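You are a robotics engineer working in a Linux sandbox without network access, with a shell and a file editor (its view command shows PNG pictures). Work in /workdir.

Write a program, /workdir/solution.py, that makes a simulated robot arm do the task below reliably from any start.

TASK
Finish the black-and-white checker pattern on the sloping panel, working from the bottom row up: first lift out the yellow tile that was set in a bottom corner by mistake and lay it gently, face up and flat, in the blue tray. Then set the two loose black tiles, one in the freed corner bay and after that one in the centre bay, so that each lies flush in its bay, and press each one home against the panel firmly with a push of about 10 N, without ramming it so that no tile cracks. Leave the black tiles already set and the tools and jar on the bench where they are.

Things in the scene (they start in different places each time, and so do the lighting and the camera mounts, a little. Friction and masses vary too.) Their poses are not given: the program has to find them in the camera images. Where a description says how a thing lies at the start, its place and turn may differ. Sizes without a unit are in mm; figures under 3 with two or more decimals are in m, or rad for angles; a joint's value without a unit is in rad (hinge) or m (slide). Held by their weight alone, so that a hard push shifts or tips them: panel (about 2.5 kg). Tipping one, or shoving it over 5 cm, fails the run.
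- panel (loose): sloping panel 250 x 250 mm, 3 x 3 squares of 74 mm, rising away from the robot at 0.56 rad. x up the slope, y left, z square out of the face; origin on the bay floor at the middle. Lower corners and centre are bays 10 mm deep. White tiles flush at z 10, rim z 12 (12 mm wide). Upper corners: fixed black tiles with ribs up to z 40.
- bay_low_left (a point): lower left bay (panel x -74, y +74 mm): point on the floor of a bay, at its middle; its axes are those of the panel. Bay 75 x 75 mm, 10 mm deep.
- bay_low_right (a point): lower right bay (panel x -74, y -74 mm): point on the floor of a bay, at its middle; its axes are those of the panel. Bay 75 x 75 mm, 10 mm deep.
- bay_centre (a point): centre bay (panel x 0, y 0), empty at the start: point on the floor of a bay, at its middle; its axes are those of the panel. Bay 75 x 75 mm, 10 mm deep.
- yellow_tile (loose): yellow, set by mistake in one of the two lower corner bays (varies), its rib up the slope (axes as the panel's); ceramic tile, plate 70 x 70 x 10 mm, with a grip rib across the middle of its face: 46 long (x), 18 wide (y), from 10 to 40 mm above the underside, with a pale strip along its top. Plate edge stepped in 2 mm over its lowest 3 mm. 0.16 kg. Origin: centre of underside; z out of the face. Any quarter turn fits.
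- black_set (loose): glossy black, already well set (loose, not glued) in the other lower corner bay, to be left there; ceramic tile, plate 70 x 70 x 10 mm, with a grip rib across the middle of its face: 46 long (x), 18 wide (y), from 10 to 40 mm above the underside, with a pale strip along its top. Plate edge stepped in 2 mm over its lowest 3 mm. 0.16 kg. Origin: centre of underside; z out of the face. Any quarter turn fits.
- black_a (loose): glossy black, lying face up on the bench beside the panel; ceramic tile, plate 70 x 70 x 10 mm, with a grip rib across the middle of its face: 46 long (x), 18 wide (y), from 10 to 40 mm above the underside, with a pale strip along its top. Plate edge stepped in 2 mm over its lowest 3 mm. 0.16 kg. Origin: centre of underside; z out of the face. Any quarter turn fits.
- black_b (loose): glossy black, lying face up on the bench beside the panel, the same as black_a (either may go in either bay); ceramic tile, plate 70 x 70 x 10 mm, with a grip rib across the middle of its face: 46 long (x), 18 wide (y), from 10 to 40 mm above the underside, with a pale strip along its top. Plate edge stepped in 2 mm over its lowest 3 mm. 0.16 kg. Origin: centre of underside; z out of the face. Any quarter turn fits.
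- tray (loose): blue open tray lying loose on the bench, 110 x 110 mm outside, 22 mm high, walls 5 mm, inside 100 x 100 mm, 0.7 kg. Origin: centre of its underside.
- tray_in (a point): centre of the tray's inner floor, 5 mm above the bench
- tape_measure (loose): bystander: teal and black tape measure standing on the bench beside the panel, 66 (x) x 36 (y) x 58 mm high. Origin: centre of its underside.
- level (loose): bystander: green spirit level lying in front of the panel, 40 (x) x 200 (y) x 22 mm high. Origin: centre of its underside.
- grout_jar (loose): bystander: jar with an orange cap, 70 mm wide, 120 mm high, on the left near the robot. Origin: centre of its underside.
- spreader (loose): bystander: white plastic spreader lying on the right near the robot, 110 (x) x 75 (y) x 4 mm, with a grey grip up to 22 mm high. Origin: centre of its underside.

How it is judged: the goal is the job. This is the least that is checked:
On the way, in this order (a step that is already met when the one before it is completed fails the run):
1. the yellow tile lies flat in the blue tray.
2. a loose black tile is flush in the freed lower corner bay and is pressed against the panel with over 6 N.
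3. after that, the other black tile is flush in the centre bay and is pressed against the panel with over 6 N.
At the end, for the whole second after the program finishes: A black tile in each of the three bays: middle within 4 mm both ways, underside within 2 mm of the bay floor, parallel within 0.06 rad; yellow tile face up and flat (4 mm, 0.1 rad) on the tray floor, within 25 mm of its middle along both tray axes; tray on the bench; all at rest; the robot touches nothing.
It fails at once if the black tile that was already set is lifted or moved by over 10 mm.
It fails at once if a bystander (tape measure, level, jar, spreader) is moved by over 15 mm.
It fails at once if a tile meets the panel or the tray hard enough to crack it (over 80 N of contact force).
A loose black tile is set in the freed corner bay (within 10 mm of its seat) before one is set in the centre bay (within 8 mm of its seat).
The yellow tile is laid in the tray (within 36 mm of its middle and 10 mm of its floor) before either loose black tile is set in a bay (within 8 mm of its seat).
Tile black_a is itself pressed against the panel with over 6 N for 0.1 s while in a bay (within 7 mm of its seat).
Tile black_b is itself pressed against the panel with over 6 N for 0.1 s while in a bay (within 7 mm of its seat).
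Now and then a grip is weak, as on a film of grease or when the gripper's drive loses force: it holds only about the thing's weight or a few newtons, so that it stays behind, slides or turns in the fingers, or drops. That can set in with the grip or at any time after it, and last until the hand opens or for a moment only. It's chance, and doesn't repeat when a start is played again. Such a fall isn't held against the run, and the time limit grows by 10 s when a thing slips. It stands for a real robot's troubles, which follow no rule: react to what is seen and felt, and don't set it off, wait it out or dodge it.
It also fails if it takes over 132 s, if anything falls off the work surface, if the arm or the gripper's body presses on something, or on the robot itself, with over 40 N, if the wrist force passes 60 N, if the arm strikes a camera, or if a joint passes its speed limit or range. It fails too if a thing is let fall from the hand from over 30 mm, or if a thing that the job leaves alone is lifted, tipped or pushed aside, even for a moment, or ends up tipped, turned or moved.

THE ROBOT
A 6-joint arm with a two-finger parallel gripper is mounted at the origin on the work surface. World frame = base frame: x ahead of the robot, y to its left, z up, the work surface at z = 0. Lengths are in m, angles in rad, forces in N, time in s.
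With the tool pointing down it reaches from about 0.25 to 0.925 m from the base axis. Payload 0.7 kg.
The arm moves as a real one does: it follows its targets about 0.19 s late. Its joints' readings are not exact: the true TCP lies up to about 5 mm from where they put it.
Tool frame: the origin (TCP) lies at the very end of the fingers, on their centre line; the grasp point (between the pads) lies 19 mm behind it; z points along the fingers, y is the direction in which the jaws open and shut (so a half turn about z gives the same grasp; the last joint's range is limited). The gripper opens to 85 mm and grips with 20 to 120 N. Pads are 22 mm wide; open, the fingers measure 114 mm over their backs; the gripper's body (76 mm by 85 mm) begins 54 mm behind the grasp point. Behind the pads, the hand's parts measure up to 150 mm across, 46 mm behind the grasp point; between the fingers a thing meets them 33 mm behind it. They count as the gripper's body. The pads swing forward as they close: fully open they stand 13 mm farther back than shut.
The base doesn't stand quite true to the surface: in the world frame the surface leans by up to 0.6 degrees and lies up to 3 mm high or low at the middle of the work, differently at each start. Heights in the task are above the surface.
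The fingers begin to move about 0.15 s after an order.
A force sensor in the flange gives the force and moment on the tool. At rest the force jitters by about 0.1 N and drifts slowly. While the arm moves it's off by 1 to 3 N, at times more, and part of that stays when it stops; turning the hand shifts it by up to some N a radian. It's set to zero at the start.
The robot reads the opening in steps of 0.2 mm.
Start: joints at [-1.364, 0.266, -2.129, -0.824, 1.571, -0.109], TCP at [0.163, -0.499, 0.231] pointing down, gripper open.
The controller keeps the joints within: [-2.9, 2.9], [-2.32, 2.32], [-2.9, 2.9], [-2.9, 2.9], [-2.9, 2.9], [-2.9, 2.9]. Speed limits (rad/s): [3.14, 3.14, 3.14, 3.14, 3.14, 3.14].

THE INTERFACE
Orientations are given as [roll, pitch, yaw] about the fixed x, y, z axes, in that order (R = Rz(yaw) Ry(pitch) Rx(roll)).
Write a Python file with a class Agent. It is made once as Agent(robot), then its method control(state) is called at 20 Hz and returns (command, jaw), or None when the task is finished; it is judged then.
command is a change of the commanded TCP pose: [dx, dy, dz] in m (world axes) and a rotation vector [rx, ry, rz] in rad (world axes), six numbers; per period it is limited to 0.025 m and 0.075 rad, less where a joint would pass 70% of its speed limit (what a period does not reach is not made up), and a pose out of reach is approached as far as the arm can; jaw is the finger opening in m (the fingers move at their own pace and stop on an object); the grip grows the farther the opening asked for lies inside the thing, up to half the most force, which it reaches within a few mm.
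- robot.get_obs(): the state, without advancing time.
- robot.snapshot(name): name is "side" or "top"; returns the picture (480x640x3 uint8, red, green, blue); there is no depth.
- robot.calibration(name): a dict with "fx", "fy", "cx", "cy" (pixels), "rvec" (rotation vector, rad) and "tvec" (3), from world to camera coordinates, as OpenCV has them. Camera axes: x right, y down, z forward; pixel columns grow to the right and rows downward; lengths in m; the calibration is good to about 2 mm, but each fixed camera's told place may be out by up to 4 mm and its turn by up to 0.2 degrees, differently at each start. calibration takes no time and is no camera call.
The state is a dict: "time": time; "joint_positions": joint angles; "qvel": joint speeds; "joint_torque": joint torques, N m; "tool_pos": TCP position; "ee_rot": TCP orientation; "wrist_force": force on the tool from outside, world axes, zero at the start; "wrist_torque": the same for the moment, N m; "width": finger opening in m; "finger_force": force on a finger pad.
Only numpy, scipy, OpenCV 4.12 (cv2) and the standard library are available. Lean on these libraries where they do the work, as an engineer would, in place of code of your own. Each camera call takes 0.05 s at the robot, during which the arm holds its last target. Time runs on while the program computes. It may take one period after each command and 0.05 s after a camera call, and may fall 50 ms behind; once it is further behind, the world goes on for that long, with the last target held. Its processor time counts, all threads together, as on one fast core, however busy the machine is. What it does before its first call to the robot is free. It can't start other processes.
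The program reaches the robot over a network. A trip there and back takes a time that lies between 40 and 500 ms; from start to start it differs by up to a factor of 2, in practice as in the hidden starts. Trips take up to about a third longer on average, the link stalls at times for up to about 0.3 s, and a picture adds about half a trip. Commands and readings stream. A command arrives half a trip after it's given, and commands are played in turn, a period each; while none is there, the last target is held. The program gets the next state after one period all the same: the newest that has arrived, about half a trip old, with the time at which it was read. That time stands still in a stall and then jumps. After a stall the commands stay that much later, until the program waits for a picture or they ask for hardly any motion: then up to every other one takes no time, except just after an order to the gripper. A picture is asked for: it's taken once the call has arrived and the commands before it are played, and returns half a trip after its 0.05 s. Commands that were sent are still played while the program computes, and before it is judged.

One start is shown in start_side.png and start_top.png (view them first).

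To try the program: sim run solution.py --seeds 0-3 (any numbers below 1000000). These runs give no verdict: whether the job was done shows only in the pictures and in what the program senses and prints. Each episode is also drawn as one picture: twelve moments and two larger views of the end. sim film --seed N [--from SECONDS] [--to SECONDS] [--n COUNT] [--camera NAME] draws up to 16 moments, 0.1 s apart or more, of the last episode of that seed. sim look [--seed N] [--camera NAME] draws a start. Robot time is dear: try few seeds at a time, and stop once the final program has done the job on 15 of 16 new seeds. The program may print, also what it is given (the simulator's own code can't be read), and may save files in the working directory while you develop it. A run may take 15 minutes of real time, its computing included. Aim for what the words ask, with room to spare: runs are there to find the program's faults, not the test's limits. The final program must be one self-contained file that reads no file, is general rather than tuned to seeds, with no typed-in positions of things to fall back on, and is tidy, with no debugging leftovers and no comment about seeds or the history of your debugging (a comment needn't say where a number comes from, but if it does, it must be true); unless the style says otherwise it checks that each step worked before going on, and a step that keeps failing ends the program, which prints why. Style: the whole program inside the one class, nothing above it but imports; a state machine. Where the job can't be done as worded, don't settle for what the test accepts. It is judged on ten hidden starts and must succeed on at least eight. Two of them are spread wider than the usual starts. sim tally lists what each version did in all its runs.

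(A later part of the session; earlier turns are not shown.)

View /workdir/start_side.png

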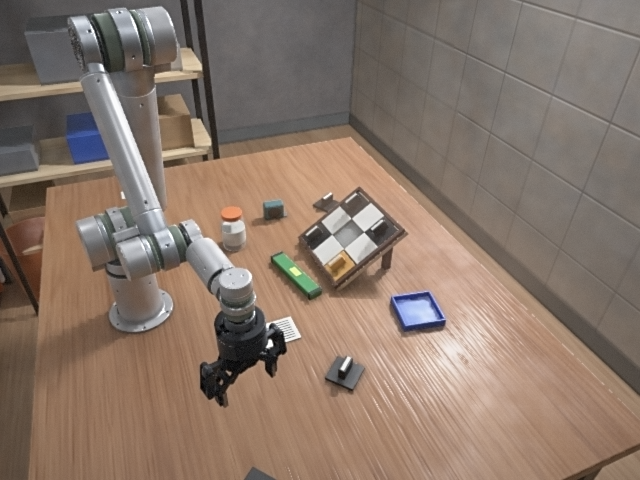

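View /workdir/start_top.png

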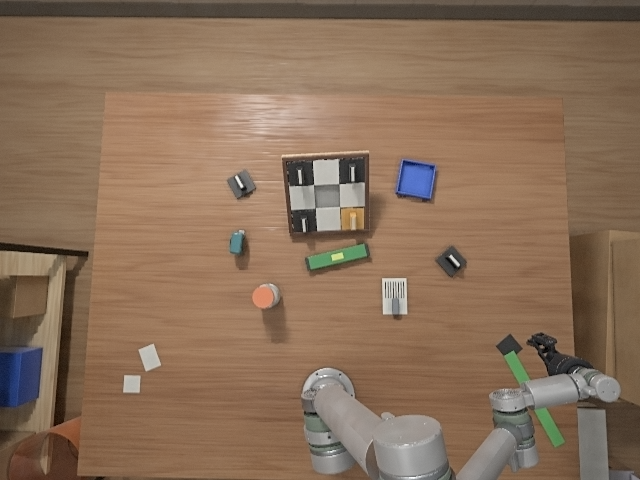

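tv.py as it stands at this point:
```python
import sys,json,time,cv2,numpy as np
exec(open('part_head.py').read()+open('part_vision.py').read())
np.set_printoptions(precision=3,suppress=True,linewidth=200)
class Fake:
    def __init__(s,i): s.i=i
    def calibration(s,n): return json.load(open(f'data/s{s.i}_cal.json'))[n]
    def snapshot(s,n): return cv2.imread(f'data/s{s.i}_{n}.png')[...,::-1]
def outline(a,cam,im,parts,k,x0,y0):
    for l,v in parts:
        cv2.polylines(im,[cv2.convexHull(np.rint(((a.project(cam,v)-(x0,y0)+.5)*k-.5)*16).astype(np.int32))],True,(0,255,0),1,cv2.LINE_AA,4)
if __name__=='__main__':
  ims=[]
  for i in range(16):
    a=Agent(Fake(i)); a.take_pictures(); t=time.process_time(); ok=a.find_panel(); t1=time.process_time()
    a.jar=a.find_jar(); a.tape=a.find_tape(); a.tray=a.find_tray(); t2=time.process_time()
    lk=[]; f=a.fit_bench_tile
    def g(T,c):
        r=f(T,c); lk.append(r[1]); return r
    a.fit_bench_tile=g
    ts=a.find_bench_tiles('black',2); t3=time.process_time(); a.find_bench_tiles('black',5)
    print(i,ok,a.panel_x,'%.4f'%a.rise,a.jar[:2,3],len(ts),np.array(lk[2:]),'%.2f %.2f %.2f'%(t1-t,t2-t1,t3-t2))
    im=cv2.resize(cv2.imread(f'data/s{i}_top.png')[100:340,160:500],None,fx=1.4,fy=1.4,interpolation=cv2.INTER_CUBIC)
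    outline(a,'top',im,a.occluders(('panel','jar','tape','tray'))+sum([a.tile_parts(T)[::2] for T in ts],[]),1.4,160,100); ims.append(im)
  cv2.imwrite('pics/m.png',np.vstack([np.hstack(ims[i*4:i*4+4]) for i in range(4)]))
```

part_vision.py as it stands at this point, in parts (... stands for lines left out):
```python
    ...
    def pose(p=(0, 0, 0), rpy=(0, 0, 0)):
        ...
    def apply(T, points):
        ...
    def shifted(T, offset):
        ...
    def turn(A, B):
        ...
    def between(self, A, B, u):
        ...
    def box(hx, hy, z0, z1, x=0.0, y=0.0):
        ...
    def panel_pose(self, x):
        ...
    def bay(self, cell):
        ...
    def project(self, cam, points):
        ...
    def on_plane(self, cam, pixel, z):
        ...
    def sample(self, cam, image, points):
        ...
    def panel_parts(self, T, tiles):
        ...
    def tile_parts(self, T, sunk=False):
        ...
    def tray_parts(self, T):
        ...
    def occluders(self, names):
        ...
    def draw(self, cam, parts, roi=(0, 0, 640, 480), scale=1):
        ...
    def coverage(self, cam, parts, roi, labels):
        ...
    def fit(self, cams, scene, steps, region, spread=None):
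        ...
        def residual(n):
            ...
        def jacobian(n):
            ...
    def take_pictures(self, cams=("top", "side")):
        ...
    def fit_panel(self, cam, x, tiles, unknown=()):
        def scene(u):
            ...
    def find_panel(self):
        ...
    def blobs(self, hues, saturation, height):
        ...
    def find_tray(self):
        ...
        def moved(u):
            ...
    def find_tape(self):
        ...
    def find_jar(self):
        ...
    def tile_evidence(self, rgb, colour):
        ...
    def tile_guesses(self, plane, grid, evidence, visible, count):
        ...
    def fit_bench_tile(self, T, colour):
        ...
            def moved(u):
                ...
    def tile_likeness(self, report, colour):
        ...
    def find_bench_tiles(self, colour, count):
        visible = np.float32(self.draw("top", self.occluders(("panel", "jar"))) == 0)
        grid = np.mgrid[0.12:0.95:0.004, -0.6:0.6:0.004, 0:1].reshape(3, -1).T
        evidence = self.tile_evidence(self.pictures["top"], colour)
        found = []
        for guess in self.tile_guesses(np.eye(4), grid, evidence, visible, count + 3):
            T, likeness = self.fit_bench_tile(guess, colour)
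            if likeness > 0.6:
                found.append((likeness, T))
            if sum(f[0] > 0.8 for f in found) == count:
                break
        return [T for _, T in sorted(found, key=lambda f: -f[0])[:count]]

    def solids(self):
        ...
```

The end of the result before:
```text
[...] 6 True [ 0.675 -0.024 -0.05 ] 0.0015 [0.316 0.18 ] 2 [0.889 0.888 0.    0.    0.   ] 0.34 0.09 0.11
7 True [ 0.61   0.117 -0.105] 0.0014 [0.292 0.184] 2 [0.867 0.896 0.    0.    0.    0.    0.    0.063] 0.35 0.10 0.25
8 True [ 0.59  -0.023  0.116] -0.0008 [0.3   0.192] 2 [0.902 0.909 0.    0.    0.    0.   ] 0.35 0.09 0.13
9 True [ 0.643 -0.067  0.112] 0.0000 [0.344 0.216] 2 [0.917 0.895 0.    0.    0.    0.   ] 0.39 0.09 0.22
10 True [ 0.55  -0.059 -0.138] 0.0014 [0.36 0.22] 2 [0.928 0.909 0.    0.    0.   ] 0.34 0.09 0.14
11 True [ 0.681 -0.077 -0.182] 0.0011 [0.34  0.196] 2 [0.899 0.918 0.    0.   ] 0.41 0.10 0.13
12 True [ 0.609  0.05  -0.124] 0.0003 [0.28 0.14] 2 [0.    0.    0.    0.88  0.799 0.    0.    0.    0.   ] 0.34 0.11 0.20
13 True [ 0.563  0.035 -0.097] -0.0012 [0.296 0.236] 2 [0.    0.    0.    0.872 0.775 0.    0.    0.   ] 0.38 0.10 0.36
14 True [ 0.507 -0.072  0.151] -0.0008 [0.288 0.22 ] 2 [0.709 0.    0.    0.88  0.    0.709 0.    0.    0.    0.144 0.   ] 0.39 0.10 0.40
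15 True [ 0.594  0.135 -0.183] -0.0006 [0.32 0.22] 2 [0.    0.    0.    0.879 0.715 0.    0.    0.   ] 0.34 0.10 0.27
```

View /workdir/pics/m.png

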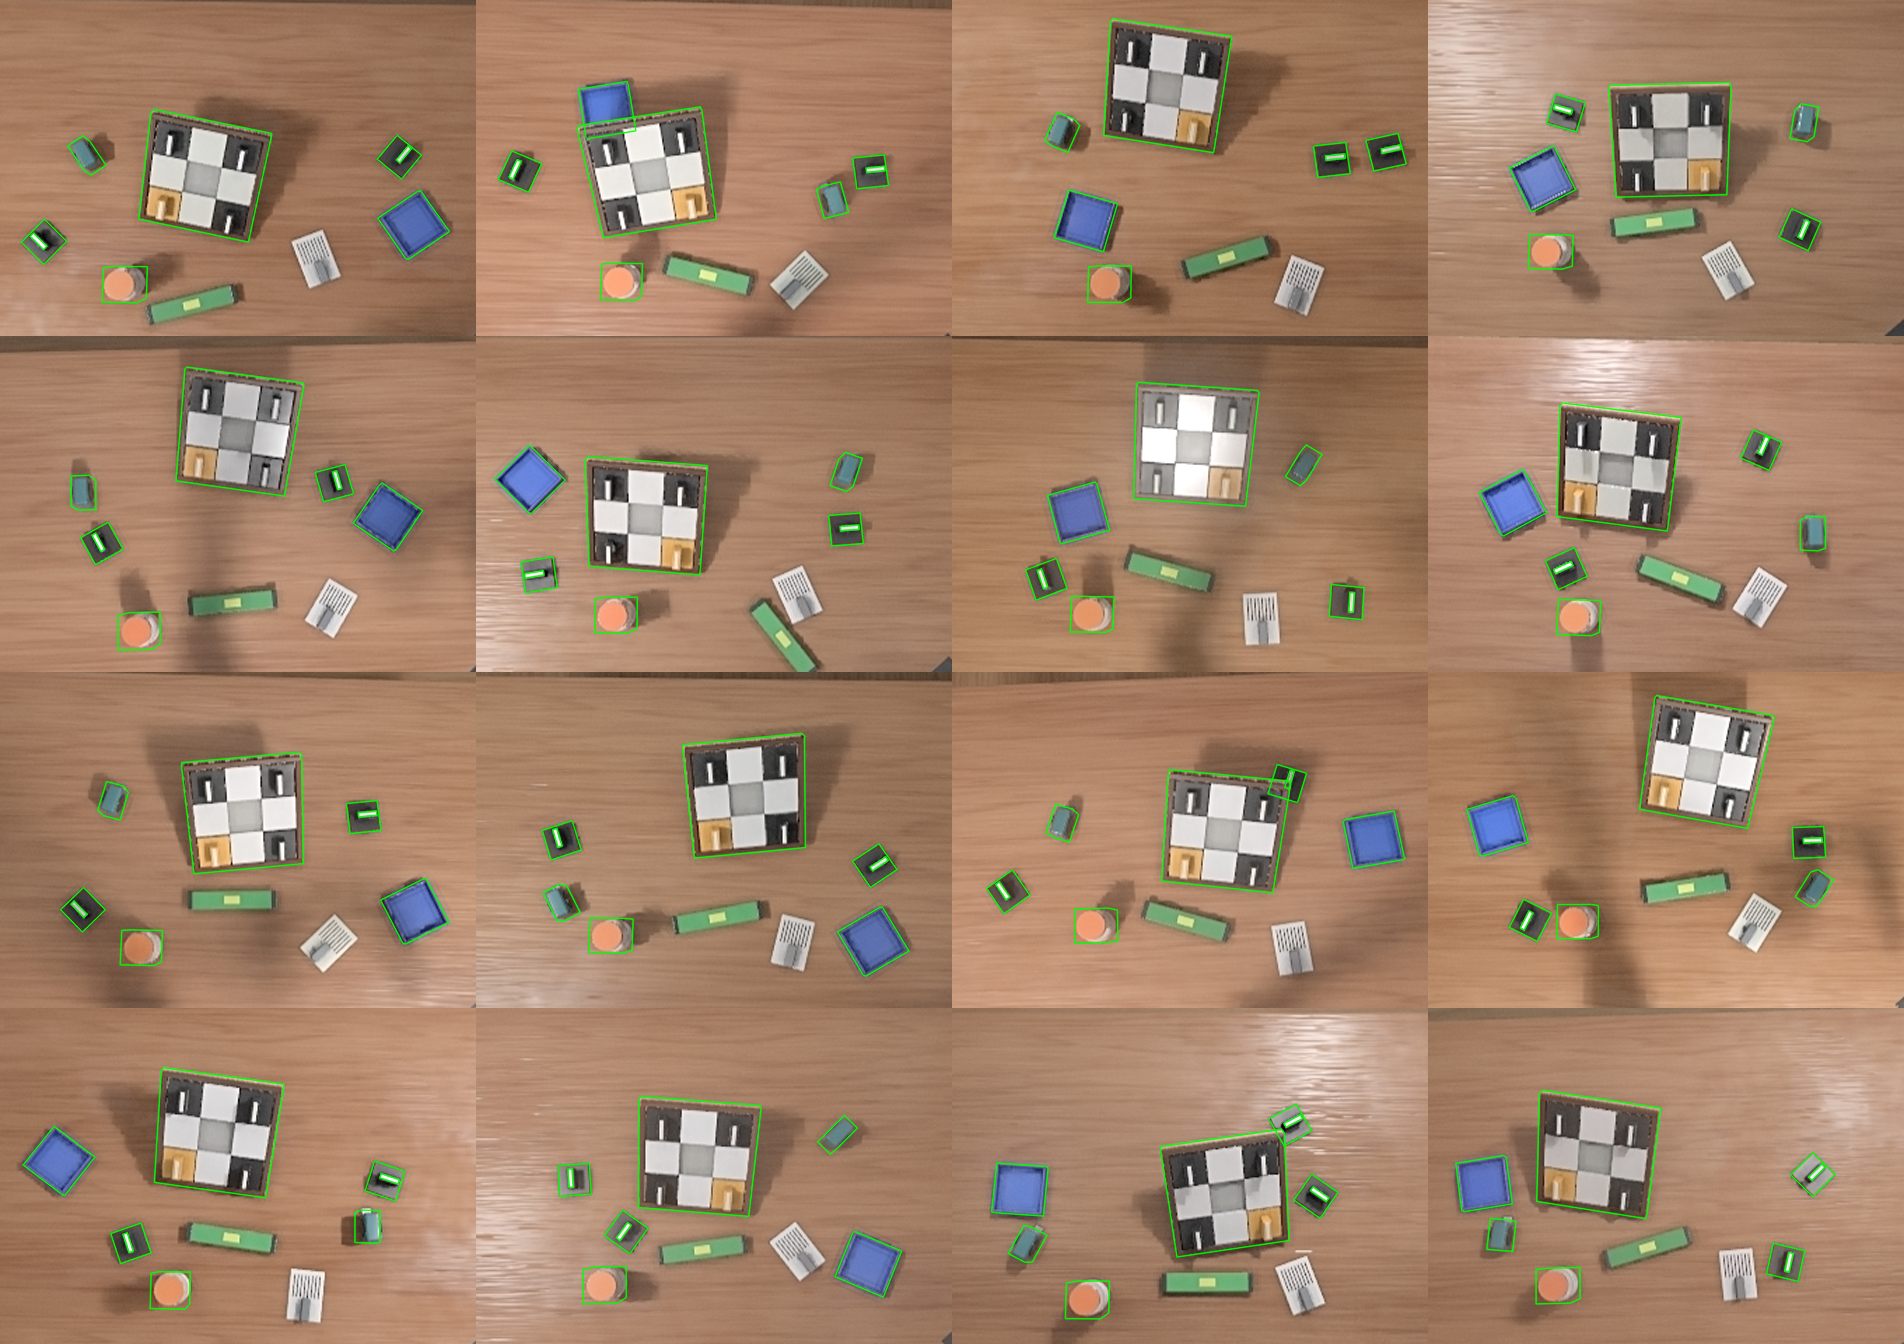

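```bash
cd /workdir; sed -i 's/if likeness > 0.6:/if likeness > 0.5:/' part_vision.py
cat > part_head.py <<'E'
import itertools

import cv2
import numpy as np
from scipy.optimize import least_squares
from scipy.spatial.transform import Rotation


class Agent:
    """Finishes the checker pattern on the sloping panel.

    A state machine: each state is a generator that yields the TCP target for one period at a
    time and returns the name of the next state. Poses are 4 x 4 matrices in the world frame.

        survey -> choose -> reach -> grip -> lift -> carry -> lay ---------------------> release
                    ^                                     `-> find_walls -> seat -> press -^  |
                    `------------------------- inspect <-------------------------------------'

    The cameras place things to some millimetres, which is more than a bay's clearance, so
    heights and bay walls are found by touch. After every release, and whenever a tile slips,
    `inspect` looks at the scene again and the next job follows from what it sees.
    """

    DT = 0.05
    SLOPE = 0.56
    PITCH = 0.074
    PANEL_HEIGHT = 0.0775       # of the panel's origin above the bench
    BAY_HALF = 0.0375
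    CENTRE = (0, 0)             # cells of the panel are (row up the slope, column to the left)
    PRESS_FORCE = 10.0
    TOUCH_FORCE = 3.0
    MAX_TRIES = 4
    LOOK_POINT = (0.28, 0.0, 0.27)      # with the hand here, the arm hides neither camera's view

    # Labels for drawing models, and the brightness and colour channels in which they are compared.
    (BENCH, RIM, WHITE, FLOOR, BLACK, BLACK_RIB, YELLOW, YELLOW_RIB, PALE,
     PLATE, RIB, STRIP, HIDDEN) = range(13)
    CHANNELS = np.array([[1 / 3, 1.5, -0.7], [1 / 3, 0, 1.4], [1 / 3, -1.5, -0.7]])

    def __init__(self, robot):
        self.robot = robot
        self.cams, self.pictures = {}, {}
        for name in ("top", "side"):
            c = robot.calibration(name)
            R, t = Rotation.from_rotvec(c["rvec"]).as_matrix(), np.ravel(c["tvec"])
            K = np.array([[c["fx"], 0, c["cx"]], [0, c["fy"], c["cy"]], [0, 0, 1]])
            self.cams[name] = {"P": K @ np.c_[R, t], "eye": -R.T @ t, "shift": np.zeros(2)}

        self.obs = robot.get_obs()
        self.forces = [self.obs["wrist_force"]]
        self.target = self.tool()
        self.jaw = 0.04
        self.holding = False

        self.jar = self.tape = self.tray = None
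        self.loose = []                 # black tiles on the bench
        self.rise = 0.0                 # height of the bench as the arm feels it
        self.felt = np.zeros(3)         # where the arm feels the panel, from where it is seen; panel axes
        self.walls_known = False
        self.stage = 0                  # 0: yellow tile, 1: corner bay, 2: centre bay
        self.tries = 0
        self.enter("survey")

    def enter(self, state):
        self.state = state
        self.routine = getattr(self, "state_" + state)()

    def control(self, state):
        self.obs = state
        self.forces = self.forces[-4:] + [state["wrist_force"]]
        if self.holding and state["width"] < self.grasp["span"] - 0.004:
            self.enter(self.retry("the tile slipped out of the fingers", "release"))
        while self.state != "end":
            try:
                target = next(self.routine)
            except StopIteration as finished:
                self.enter(finished.value)
                continue
            command = np.r_[target[:3, 3] - self.target[:3, 3], self.turn(self.target, target)]
            self.target = target
            return command, self.jaw
        return None

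    def report(self, text):
        print(f"[{self.obs['time']:5.1f} s] {text}")

    def retry(self, why, state):
        self.report(why)
        self.holding = False
        return state

    def give_up(self, why):
        self.report("stopping: " + why)
        return "end"

E
cat > part_plan.py <<'E'

    # ------------------------------------------------------------------ planning

    def arm_spheres(self, T, opening):
        """Spheres (x, y, z, radius) that cover the hand and forearm, and the last joint's angle."""
        w = opening / 2
        fingers = [(0, s * y, z, r) for s in (-1, 1) for y, z, r in (
            (w + 0.002, -0.012, 0.012), (w + 0.004, -0.033, 0.012), (w + 0.014, -0.052, 0.017),
            (w / 2 + 0.036, -0.072, 0.018), (w / 4 + 0.048, -0.092, 0.019))]
        hand = np.array(fingers + [(0, 0, -0.105, 0.043), (0, 0, -0.135, 0.045), (0, 0, -0.16, 0.045),
                                   (0, 0, -0.19, 0.03), (0, 0, -0.22, 0.03)])
        hand[:, :3] = self.apply(T, hand[:, :3])

        wrist = T[:3, 3] - 0.216 * T[:3, 2]
        q1 = np.arctan2(wrist[1], wrist[0]) - np.arcsin(0.057 / max(np.hypot(*wrist[:2]), 0.06))
        left = np.array([-np.sin(q1), np.cos(q1), 0])
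        link = np.cross(T[:3, 2], left)
        link /= np.linalg.norm(link)
        joint4 = wrist - 0.167 * link
        arm = ([(*(wrist - d * link), 0.03) for d in (0.04, 0.08, 0.12)]
               + [(*(joint4 - d * left), 0.037) for d in (0, 0.025, 0.05, 0.075)])
        q6 = np.arctan2(np.cross(link, T[:3, 0]) @ T[:3, 2], link @ T[:3, 0])
        return np.vstack([hand, arm]), q6

    def gaps(self, spheres, solids):
        """Distance from each sphere to the nearest solid."""
        gaps = []
        for T, hx, hy, z0, z1, r in solids:
            p = (spheres[:, :3] - T[:3, 3]) @ T[:3, :3]
            q = abs(p[:, :2]) - (hx, hy)
            side = np.linalg.norm(np.maximum(q, 0), axis=1) + np.minimum(q.max(1), 0) - r
            up = np.maximum(p[:, 2] - z1, z0 - p[:, 2])
            gaps.append(np.hypot(np.maximum(side, 0), np.maximum(up, 0)) + np.minimum(np.maximum(side, up), 0))
        return np.min(gaps, 0) - spheres[:, 3]

    def crowding(self, T, normal, opening, solids):
        """Cost of the hand coming down along `normal` to T: grows as it comes close to anything."""
        spheres, q6 = self.arm_spheres(T, opening)
        if abs(q6) > 1.9:
            return np.inf
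        gaps = np.min([self.gaps(spheres + (*(d * normal), 0), solids) for d in (0, 0.025, 0.05, 0.075)], 0)
        short = np.maximum(0.018 - gaps[spheres[:, 3] > 0.0125], 0).max()
        return (short / 0.008) ** 2 + 0.1 * abs(q6)

    @staticmethod
    def setback(opening):
        """How far the fingertips stand behind the TCP at an opening."""
        return 0.057 * (0.995 - np.sqrt(1 - (opening / 0.114 - 0.099) ** 2))

    def make_grasp(self, quarter, lean):
        """A grasp of the rib with the fingertips just clear of the plate.

        "frame" is the tile's frame turned so that the jaws close along its y; "tool" is the TCP
        in that frame, leaning about y.
        """
        span, opening = (0.046, 0.062) if quarter % 2 else (0.018, 0.04)
        reach = (0.0138 - 0.011 * abs(np.sin(lean))) / np.cos(lean) + self.setback(span)
        tool = self.pose((0, 0, 0.025), (np.pi, lean, 0)) @ self.pose((0, 0, reach))
        return {"frame": self.pose(rpy=(0, 0, quarter * np.pi / 2)), "tool": tool, "span": span,
                "opening": opening, "cost": 5 * (quarter % 2) + 4 * abs(lean)}

    def tilted(self, cell, lead, gap):
        """A tile in the bay's frame, tilted so that one corner dips in, `gap` from the walls it faces."""
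        T = np.eye(4)
        T[:3, :3] = Rotation.from_rotvec((-0.14 * lead[1], 0.18 * lead[0], 0)).as_matrix()
        T[2, 3] = 0.0035 - self.apply(T, (0.033 * lead[0], 0.033 * lead[1], 0))[2]
        corner = self.apply(T, (0.035 * lead[0], 0.035 * lead[1], 0.007))
        T[:2, 3] = np.array(lead) * (self.BAY_HALF - np.array(gap)) - corner[:2]
        return T

    def plan(self, tile):
        """The roomiest way to take a tile to this stage's goal: (cost, grasp, where it is put, lead)."""
        solids = list(self.solids().values())
        solids += [(T, 0.023, 0.012, 0, 0.04, 0) for T in self.loose if T is not tile]
        if self.stage == 0:
            goals = [(self.tray @ self.pose((0, 0, 0.005), (0, 0, k * np.pi / 2)), None) for k in range(4)]
        else:
            goals = [(self.bay(self.cell()), (way, self.corner[1])) for way in (-1, 1)]
        plans = []
        for quarter, lean in itertools.product(range(4), (0, -0.15, 0.15, -0.3, 0.3)):
            grasp = self.make_grasp(quarter, lean)
            cost = grasp["cost"] + self.crowding(tile @ grasp["frame"] @ grasp["tool"], tile[:3, 2],
                                                 grasp["opening"], solids)
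            if np.isinf(cost):
                continue
            for goal, lead in goals:
                poses = [goal] + ([goal @ self.tilted(self.cell(), lead, (0.008, 0.005))] if lead else [])
                there = max(self.crowding(T @ grasp["tool"], goal[:3, 2], grasp["opening"], solids) for T in poses)
                plans.append((cost + there + (0.3 if lead and lead[0] > 0 else 0), grasp, goal, lead))
        return min(plans, key=lambda plan: plan[0])

    def cruise_height(self, goal):
        """The lowest TCP height at which the hand, and a tile in it, can cross to above the goal."""
        spheres = []
        for u in np.linspace(0, 1, 25):
            T = self.between(self.target, goal, u)
            T[2, 3] = 0
            spheres.append(self.arm_spheres(T, self.jaw)[0])
            if self.holding:
                plate = np.mgrid[-0.03:0.031:0.03, -0.03:0.031:0.03, 0.005:0.006].reshape(3, -1).T
                spheres.append(np.c_[self.apply(T @ np.linalg.inv(self.grasp["tool"]), plate), [0.008] * 9])
        spheres, solids = np.vstack(spheres), self.solids().values()
        for height in np.arange(max(0.09, min(self.target[2, 3], goal[2, 3])), 0.3, 0.01):
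            if self.gaps(spheres + (0, 0, height, 0), solids).min() > 0.025:
                return height
        return 0.3

    # ------------------------------------------------------------------ moving and feeling

    def tool(self):
        return self.pose(self.obs["tool_pos"], self.obs["ee_rot"])

    def force(self):
        return np.mean(self.forces, 0)

    def cell(self):
        return self.CENTRE if self.stage == 2 else self.corner

    def wait(self, seconds):
        for _ in range(round(seconds / self.DT)):
            yield self.target

    def move(self, goal, speed=0.3, spin=0.85):
        """A straight move that starts and ends smoothly, at the given mean speeds at most."""
        start = self.target
        distance, angle = np.linalg.norm(goal[:3, 3] - start[:3, 3]), np.linalg.norm(self.turn(start, goal))
        count = int(np.ceil(max(distance / speed, angle / spin, 2 * np.sqrt(distance)*0.75) / self.DT))
        for i in range(1, count + 1):
            u = i / count
            yield self.between(start, goal, u * u * (3 - 2 * u))

    def travel(self, goal):
        """Up, across and down; a long climb or descent is done on the way across."""
        height = self.cruise_height(goal)
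        for T in (self.target, goal):
            yield from self.move(self.shifted(T, (0, 0, max(height - T[2, 3], 0))))
        yield from self.move(goal)

    def settle(self, tolerance=0.0015):
        """Wait until the readings show the arm at its target."""
        for _ in range(50):
            tool = self.tool()
            if (np.linalg.norm(tool[:3, 3] - self.target[:3, 3]) < tolerance
                    and np.linalg.norm(self.turn(tool, self.target)) < 4 * tolerance):
                return True
            yield self.target
        return False

    def feel(self, direction, expected, limit, speeds=(0.005, 0.003)):
        """Creep until something resists; returns the TCP pose at the touch, or None after `limit`.

        The arm is stiff and its readings are late, so the force overshoots in proportion to the
        speed: the second, lower speed is used from shortly before the `expected` distance.
        """
        self.rest_force, start, gone, waited = self.force(), self.target, 0.0, 0
        while waited < 30:
            if (self.rest_force - self.obs["wrist_force"]) @ direction > self.TOUCH_FORCE:
                return self.tool()
            if gone < limit:
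                gone += self.DT * speeds[int(gone > expected - 0.003)]
            elif (self.target - self.tool())[:3, 3] @ direction < 0.0012:
                break
            else:
                waited += 1
            yield self.shifted(start, gone * direction)
        return None

    def back_off(self, touch, direction, distance):
        """The target that is `distance` back from a touch, unchanged in the other directions."""
        return self.shifted(self.target, ((touch - self.target)[:3, 3] @ direction - distance) * direction)

    def felt_bay(self):
        return self.bay(self.cell()) @ self.pose(self.felt)

E
cat > part_states.py <<'E'
    # ------------------------------------------------------------------ states

    def state_survey(self):
        for _ in range(self.MAX_TRIES):
            yield self.target
            self.take_pictures()
            if not self.find_panel():
                missing = "the panel"
                continue
            self.jar, self.tape = self.find_jar(), self.find_tape()
            self.tray = self.find_tray()
            self.loose = self.find_bench_tiles("black", 2)
            if self.tray is not None and len(self.loose) == 2:
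                self.felt[2] = self.rise * np.cos(self.SLOPE)
                self.astray = self.bay(self.corner) @ self.pose((-0.001, 0, 0))
                del self.tiles[self.corner]
                return "choose"
            missing = "the tray" if self.tray is None else "two loose black tiles"
        return self.give_up(f"cannot see {missing}")

    def state_choose(self):
        yield from ()
        self.tries += 1
        if self.tries > self.MAX_TRIES:
            return self.give_up("the same tile could not be placed in several tries")
        tiles = self.loose if self.astray is None else [self.astray]
        plans = [self.plan(T) for T in tiles]
        best = min(range(len(tiles)), key=lambda i: plans[i][0])
        _, self.grasp, self.goal, self.lead = plans[best]
        self.loose = [T for T in self.loose if T is not tiles[best]]
        self.on_panel = self.astray is not None and abs(self.astray[2, 2] - self.panel[2, 2]) < 0.1
        correction = self.panel[:3, :3] @ self.felt if self.on_panel else (0, 0, self.rise)
        self.tile = self.shifted(tiles[best], correction) @ self.grasp["frame"]
        self.pressed = False
        return "reach"

    def state_reach(self):
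        """Straddle the rib and feel for the plate with the fingertips."""
        self.jaw = self.grasp["opening"]
        up, grip = self.tile[:3, 2], self.tile @ self.grasp["tool"]
        slack = self.setback(self.jaw) - self.setback(self.grasp["span"]) + 0.0012
        yield from self.travel(self.shifted(grip, 0.05 * up))
        yield from self.move(self.shifted(grip, (0.008 - slack) * up), speed=0.06)
        yield from self.settle()
        touch = yield from self.feel(-up, 0.008, 0.02)
        if touch is None:
            return self.retry("the fingertips found no tile", "release")
        yield self.back_off(touch, -up, slack)
        error = (self.target - grip)[:3, 3] @ up
        if self.on_panel:
            self.felt[2] += error
            self.rise += error * np.cos(self.SLOPE)
        else:
            self.rise += error
        return "grip"

    def state_grip(self):
        """Close on the rib. A tile in a bay cannot give way far, so there the hand gives way to it."""
        span, across = self.grasp["span"], self.tile[:3, 1]
        yield from self.wait(0.2)
        if self.on_panel:
            self.jaw = span + 0.012
            yield from self.wait(0.4)
            for _ in range(80):
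                push = (self.obs["wrist_force"] - self.rest_force) @ across
                if abs(push) > self.TOUCH_FORCE and self.obs["width"] < span + 0.02:
                    shift = np.sign(push) * ((self.obs["width"] - span) / 2 + 0.002)
                    self.felt[1] += shift * across @ self.panel[:3, 1]
                    yield self.shifted(self.target, shift * across)
                    yield from self.wait(0.3)
                    break
                if self.obs["width"] < span + 0.001:
                    break
                self.jaw = max(self.jaw - 0.006 * self.DT, span - 0.0005)
                yield self.target
        self.jaw = span - 0.012
        for _ in range(40):
            yield self.target
            if self.obs["finger_force"] > 25:
                break
        yield from self.wait(0.15)
        if abs(self.obs["width"] - span) > 0.003 or self.obs["finger_force"] < 15:
            return self.retry("the fingers have no firm hold of the rib", "release")
        self.holding = True
        return "lift"

    def state_lift(self):
        up = self.tile[:3, 2]
        if self.on_panel:
            yield from self.move(self.shifted(self.target, 0.014 * up + 0.0015 * self.panel[:3, 0]), speed=0.02)
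        yield from self.move(self.shifted(self.target, 0.04 * up), speed=0.1)
        return "carry"

    def state_carry(self):
        if self.stage == 0:
            yield from self.travel(self.shifted(self.goal, (0, 0, 0.045 + self.rise)) @ self.grasp["tool"])
            return "lay"
        self.gap = (0.009, 0.005)
        hover = self.felt_bay() @ self.pose((0, 0, 0.045)) @ self.tilted(self.cell(), self.lead, self.gap)
        yield from self.travel(hover @ self.grasp["tool"])
        return "find_walls"

    def state_lay(self):
        down = np.array([0, 0, -1.0])
        yield from self.move(self.shifted(self.goal, (0, 0, 0.008 + self.rise)) @ self.grasp["tool"], speed=0.06)
        yield from self.settle()
        start = self.target
        touch = yield from self.feel(down, 0.006, 0.02, (0.004, 0.0025))
        if touch is None:
            return self.retry("the tray's floor was not felt", "release")
        self.rise += 0.008 + (touch - start)[2, 3]
        yield self.back_off(touch, down, 0.001)
        yield from self.wait(0.2)
        return "release"

    def state_find_walls(self):
        """Dip one corner of the tile into the bay and feel for the two walls next to it."""
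        tool, bay = self.grasp["tool"], self.felt_bay()
        up = bay[:3, 2]
        dipped = bay @ self.tilted(self.cell(), self.lead, self.gap) @ tool
        yield from self.move(self.shifted(dipped, 0.009 * up), speed=0.06)
        yield from self.settle()
        touch = yield from self.feel(-up, 0.012, 0.009, (0.006, 0.006))
        if touch is not None:
            yield self.back_off(touch, -up, 0.003)
            return self.give_up("corner blocked")
        self.seat = bay
        for axis in (0, 1):
            if axis == 1 and self.walls_known:
                break
            way = self.lead[axis] * bay[:3, axis]
            touch = yield from self.feel(way, self.gap[axis] - 0.002, self.gap[axis] + 0.012, (0.004, 0.003))
            if touch is None:
                return self.give_up("no wall")
            error = (touch - dipped)[:3, 3] @ way - self.gap[axis]
            self.seat = self.shifted(self.seat, error * way)
            if axis == 1:
                self.felt[1] += error * self.lead[1]
                self.walls_known = True
            yield self.back_off(touch, way, 0.003)
            yield from self.wait(0.2)
            for _ in range(30):
                if (self.rest_force - self.obs["wrist_force"]) @ way < 1.5:
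                    break
                yield self.target
            yield from self.wait(0.2)
        return "seat"

    def state_seat(self):
        """Level the tile in the middle of the bay and lower it to the floor."""
        up = self.seat[:3, 2]
        flush = self.seat @ self.grasp["tool"]
        yield from self.move(self.shifted(flush, 0.008 * up), spin=0.3)
        yield from self.settle()
        touch = yield from self.feel(-up, 0.008, 0.013, (0.004, 0.0015))
        if touch is None:
            return self.retry("the bay's floor was not felt", "release")
        self.height = (touch - flush)[:3, 3] @ up
        return "press"

    def state_press(self):
        """Bring the push on the tile to the wanted force in small steps and hold it there."""
        up = self.panel[:3, 2]
        for _ in range(8):
            yield from self.wait(0.8)
            push = (self.force() - self.rest_force) @ up
            if abs(push - self.PRESS_FORCE) < 2:
                break
            yield self.shifted(self.target, np.clip((push - self.PRESS_FORCE) / 10000, -0.001, 0.001) * up)
        self.pressed = push > 8 and abs(self.height) < 0.003
        self.report(f"pressed with {push:.1f} N, {1000 * self.height:+.1f} mm from the expected depth")
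        yield self.shifted(self.target, 0.002 * up)
        return "release"

    def state_release(self):
        self.holding = False
        self.jaw = self.grasp["opening"]
        yield from self.wait(0.45)
        up = -(self.target @ np.linalg.inv(self.grasp["tool"]))[:3, 2] * -1
        yield from self.move(self.shifted(self.target, 0.05 * up), speed=0.1)
        return "inspect"

    def state_inspect(self):
        yield from self.travel(self.pose(self.LOOK_POINT, (np.pi, 0, 0)))
        yield from self.wait(0.1)
        self.take_pictures()
        if self.stage:
            self.tiles[self.cell()] = "black"
        self.astray = None
        self.stage += 1
        self.tries = 0
        return "end" if self.stage == 3 else "choose"

    def state_end(self):
        yield from ()
E
cat > dev_tail.py <<'E'

import pickle
Base=Agent
class Agent(Base):
    def __init__(s,robot):
        s.log=[]; s.pics=[]; s.ev=[]
        s.cal={c:robot.calibration(c) for c in('top','side')}; s.key='%06d'%(abs(s.cal['top']['tvec'][1])*1e6); print('KEY',s.key)
        super().__init__(robot)
    def enter(s,st):
        s.ev.append('%s@%.1f'%(st,s.obs['time'])); super().enter(st)
    def take_pictures(s,cams=('top','side')):
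        super().take_pictures(cams)
        s.pics.append(dict(t=s.obs['time'],state=s.state,pics={c:s.pictures[c].astype(np.uint8) for c in cams},obs=s.robot.get_obs(),
           vars=pickle.dumps({k:v for k,v in s.__dict__.items() if k not in('robot','routine','pictures','log','pics')})))
    def feel(s,d,e,l,*a,**k):
        st=s.target; r=yield from super().feel(d,e,l,*a,**k)
        s.ev.append('(feel %s)'%('none' if r is None else '%.1f/%.1f'%(1e3*(r-st)[:3,3]@d,1e3*e)))
        return r
    def control(s,st):
        try: r=super().control(st)
        except Exception:
            import traceback; traceback.print_exc(); print(traceback.format_exc()); r=None
        s.log.append((s.state,st,s.target,s.jaw,getattr(s,'rest_force',np.zeros(3))))
        if r is None or st['time']>129 and len(s.log)%20==0:
            print(' '.join(s.ev)); print('felt',s.felt*1e3,'rise',s.rise*1e3)
            pickle.dump(dict(log=s.log,pics=s.pics,cal=s.cal,panel=s.panel),open(f'/workdir/data/run_{s.key}.pk','wb'))
        return r
E
cat > dev_extra.py <<'E'
    def state_seat(s):
        r=yield from super().state_seat()
        return r
    def state_find_walls(s):
        yield from s.move(s.felt_bay()@s.pose((0,0,.016))@s.grasp['tool'],speed=.06); yield from s.wait(.6); s.take_pictures()
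        r=yield from super().state_find_walls()
        s.ev.append('seat-seen %s'%np.round(1e3*(np.linalg.inv(s.bay(s.cell()))@s.seat)[:3,3],1))
        return r
E
cat > build.sh <<'E'
cat part_head.py part_states.py part_plan.py part_vision.py > solution.py
cat solution.py dev_tail.py dev_extra.py > dev.py
E
sh build.sh
cat > tp.py <<'E'
import json,time,cv2,numpy as np
from solution import Agent
np.set_printoptions(precision=3,suppress=True,linewidth=200)
class Fake:
    def __init__(s,i): s.i=i
    def calibration(s,n): return json.load(open(f'data/s{s.i}_cal.json'))[n]
    def snapshot(s,n): return cv2.imread(f'data/s{s.i}_{n}.png')[...,::-1]
    def get_obs(s): return dict(time=0,wrist_force=np.zeros(3),tool_pos=[.163,-.499,.231],ee_rot=[np.pi,0,-1.255])
if __name__=='__main__':
 for i in range(16):
    a=Agent(Fake(i)); list(a.state_survey()); out=[]; t=time.process_time()
    for st,T in((0,a.astray),(1,a.loose[0]),(1,a.loose[1]),(2,a.loose[0])):
        a.stage=st; c,g,goal,lead=a.plan(T); sol=a.solids().values()
        gp=lambda X:1e3*a.gaps(a.arm_spheres(X@g['tool'],g['opening'])[0],sol)[[2,3,4,7,8,9,*range(10,22)]].min()
        out.append('c%.1f span%d lean%.2f %s gap %.0f %.0f |'%(c,g['span']*1e3,np.arcsin(-g['tool'][0,2]),lead and lead[0],gp(T@g['frame']),gp(goal)))
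    print(i,*out,'%.2f'%(time.process_time()-t))
E
export OMP_NUM_THREADS=1 OPENBLAS_NUM_THREADS=1; python3 tp.py
```

```text
0 c0.1 span18 lean-0.00 None gap 34 29 | c0.1 span18 lean-0.00 -1 gap 55 34 | c0.1 span18 lean-0.00 -1 gap 70 34 | c0.0 span18 lean-0.00 -1 gap 55 34 | 0.22
1 c0.1 span18 lean-0.00 None gap 34 16 | c0.1 span18 lean-0.00 -1 gap 100 34 | c0.1 span18 lean-0.00 -1 gap 65 34 | c0.1 span18 lean-0.00 -1 gap 100 34 | 0.16
2 c0.1 span18 lean-0.00 None gap 34 29 | c0.1 span18 lean-0.00 -1 gap 325 34 | c0.1 span18 lean-0.00 -1 gap 228 34 | c0.1 span18 lean-0.00 -1 gap 325 34 | 0.16
3 c0.0 span18 lean-0.00 None gap 34 29 | c0.1 span18 lean-0.00 -1 gap 133 34 | c0.2 span18 lean-0.00 -1 gap 48 34 | c0.1 span18 lean-0.00 -1 gap 133 34 | 0.16
4 c0.0 span18 lean-0.00 None gap 34 29 | c0.1 span18 lean-0.00 -1 gap 60 34 | c0.0 span18 lean-0.00 -1 gap 58 34 | c0.1 span18 lean-0.00 -1 gap 60 34 | 0.19
5 c0.0 span18 lean-0.00 None gap 34 29 | c0.1 span18 lean-0.00 -1 gap 35 34 | c0.1 span18 lean-0.00 -1 gap 70 34 | c0.1 span18 lean-0.00 -1 gap 35 34 | 0.16
6 c0.0 span18 lean-0.00 None gap 34 29 | c0.0 span18 lean-0.00 -1 gap 57 34 | c0.1 span18 lean-0.00 -1 gap 246 34 | c0.0 span18 lean-0.00 -1 gap 57 34 | 0.19
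7 c0.6 span18 lean0.15 None gap 27 30 | c1.7 span18 lean0.30 -1 gap 13 35 | c0.9 span18 lean0.15 1 gap 127 28 | c1.7 span18 lean0.30 -1 gap 13 35 | 0.20
8 c0.0 span18 lean-0.00 None gap 34 29 | c0.1 span18 lean-0.00 -1 gap 114 34 | c0.0 span18 lean-0.00 -1 gap 70 34 | c0.1 span18 lean-0.00 -1 gap 114 34 | 0.18
9 c0.0 span18 lean-0.00 None gap 34 29 | c0.0 span18 lean-0.00 -1 gap 62 34 | c0.0 span18 lean-0.00 -1 gap 80 34 | c0.1 span18 lean-0.00 -1 gap 62 34 | 0.21
10 c0.1 span18 lean-0.00 None gap 34 29 | c0.0 span18 lean-0.00 -1 gap 72 34 | c1.2 span18 lean0.30 -1 gap 20 35 | c0.0 span18 lean-0.00 -1 gap 72 34 | 0.20
11 c0.0 span18 lean-0.00 None gap 34 29 | c0.1 span18 lean-0.00 -1 gap 21 34 | c0.1 span18 lean-0.00 -1 gap 18 34 | c0.1 span18 lean-0.00 -1 gap 21 34 | 0.16
12 c0.7 span18 lean0.15 None gap 25 30 | c0.9 span18 lean0.15 1 gap 73 26 | c1.1 span18 lean0.15 1 gap 27 26 | c0.3 span18 lean-0.00 1 gap 60 34 | 0.19
13 c0.1 span18 lean-0.00 None gap 34 29 | c0.1 span18 lean-0.00 -1 gap 41 34 | c0.1 span18 lean-0.00 -1 gap 81 34 | c0.1 span18 lean-0.00 -1 gap 41 34 | 0.15
14 c0.1 span18 lean-0.00 None gap 34 29 | c0.2 span18 lean-0.00 -1 gap 35 34 | c0.2 span18 lean-0.00 -1 gap 17 34 | c0.2 span18 lean-0.00 -1 gap 35 34 | 0.16
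15 c0.7 span18 lean0.15 None gap 31 30 | c0.8 span18 lean0.15 -1 gap 267 32 | c0.8 span18 lean0.15 -1 gap 305 32 | c0.3 span18 lean-0.00 -1 gap 268 34 | 0.15
```

```bash
cd /workdir; cat > run.sh <<'E'
sh build.sh; sim run dev.py --seeds $1 > out.txt 2>&1; cat out.txt | grep -v KEY
grep -E "^seed [0-9]+:|KEY" out.txt | awk '/^seed/{gsub(":","",$2); s=$2} /KEY/{print s,$NF}' | while read s k; do mv data/run_$k.pk data/r$s.pk; done
E
cat > plot.py <<'E'
import sys,pickle,numpy as np,cv2
d=pickle.load(open(f'data/r{sys.argv[1]}.pk','rb')); L=d['log']; R=d['panel'][:3,:3]
t=np.array([l[1]['time'] for l in L]); t0,t1=(float(sys.argv[2]),float(sys.argv[3])) if len(sys.argv)>2 else (0,t[-1])
W=1800; im=np.full((900,W,3),255,np.uint8); X=(t-t0)/(t1-t0)*W
F=np.array([(l[1]['wrist_force']-l[4])@R for l in L]); E=np.array([(l[2][:3,3]-l[1]['tool_pos'])@R for l in L])*1e3
G=np.array([[l[1]['width']*1e3,l[1]['finger_force'],l[3]*1e3] for l in L])
for Y,y0,k,lim,st in((F,250,8,30,5),(E,600,10,9,2),(G,890,2.2,80,20)):
    for v in range(-lim//st*st+st,lim+1,st):
        if Y is G and v<0: continue
        cv2.line(im,(0,int(y0-v*k)),(W,int(y0-v*k)),(225,)*3); cv2.putText(im,str(v),(0,int(y0-v*k)),0,.4,(0,0,0))
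    for j,c in enumerate(((0,0,255),(0,160,0),(255,0,0))): cv2.polylines(im,[np.int32(np.c_[X,y0-np.clip(Y[:,j],-lim,lim)*k])],False,c,1,cv2.LINE_AA)
n=0
for i in range(1,len(L)):
    if L[i][0]!=L[i-1][0]: n+=1; cv2.line(im,(int(X[i]),0),(int(X[i]),900),(180,)*3); cv2.putText(im,'%s %.0f'%(L[i][0],t[i]),(int(X[i]),12+12*(n%3)),0,.4,(0,0,0))
cv2.imwrite('pics/p.png',im)
E
sh run.sh 0,7; python3 plot.py 0
```

View /workdir/pics/p.png

```text
seed 0: stopped at 35.65 s: the force at the wrist passed 60 N (35.65 s, 0.86 s of it while the program computed)
  peaks (forces smoothed over 0.04 s; joint_speed as a share of its limit): {'wrist_N': 62.12, 'joint_speed': 0.7}
  printed:
    [ 11.9 s] the fingers have no firm hold of the rib
    [ 24.1 s] the fingers have no firm hold of the rib
seed 7: ran (89.84 s, 1.07 s of it while the program computed)
  peaks (forces smoothed over 0.04 s; joint_speed as a share of its limit): {'wrist_N': 15.77, 'joint_speed': 0.65}
  printed:
    [ 55.4 s] pressed with 10.0 N, -1.4 mm from the expected depth
    [ 85.3 s] pressed with 11.9 N, +6.1 mm from the expected depth
    survey@0.0 choose@0.0 reach@0.0 (feel 7.1/8.0) grip@7.9 lift@11.4 carry@12.5 lay@13.9 (feel 5.7/6.0) release@18.1 inspect@19.1 choose@21.0 reach@21.0 (feel 12.7/8.0) grip@29.3 lift@30.3 carry@30.7 find_walls@33.3 (feel none) (feel 10.8/7.0) (feel 6.1/3.0) seat-seen [1.8 1.1 2.1] seat@48.2 (feel 9.4/8.0) press@54.6 release@55.4 inspect@56.4 choose@57.8 reach@57.8 (feel 6.2/8.0) grip@64.0 lift@64.9 carry@65.3 find_walls@67.3 (feel none) (feel 5.8/7.0) seat-seen [3.2 1.1 2.1] seat@76.9 (feel 1.9/8.0) press@81.1 release@85.3 inspect@86.3 end@87.6
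    felt [0.        1.1178    2.0667087] rise 1.529922989594941
seed 0 drawn, picture: /workdir/pics/film_31_0.png
seed 7 drawn, picture: /workdir/pics/film_31_7.png
2 run
mv: cannot stat 'data/run_484825.pk': No such file or directory
Traceback (most recent call last):
  File "/workdir/plot.py", line 2, in <module>
    d=pickle.load(open(f'data/r{sys.argv[1]}.pk','rb')); L=d['log']; R=d['panel'][:3,:3]
                  ~~~~^^^^^^^^^^^^^^^^^^^^^^^^^^^^^^^^
FileNotFoundError: [Errno 2] No such file or directory: 'data/r0.pk'
```

```text
The path /workdir/pics/p.png does not exist. Please provide a valid path.
```

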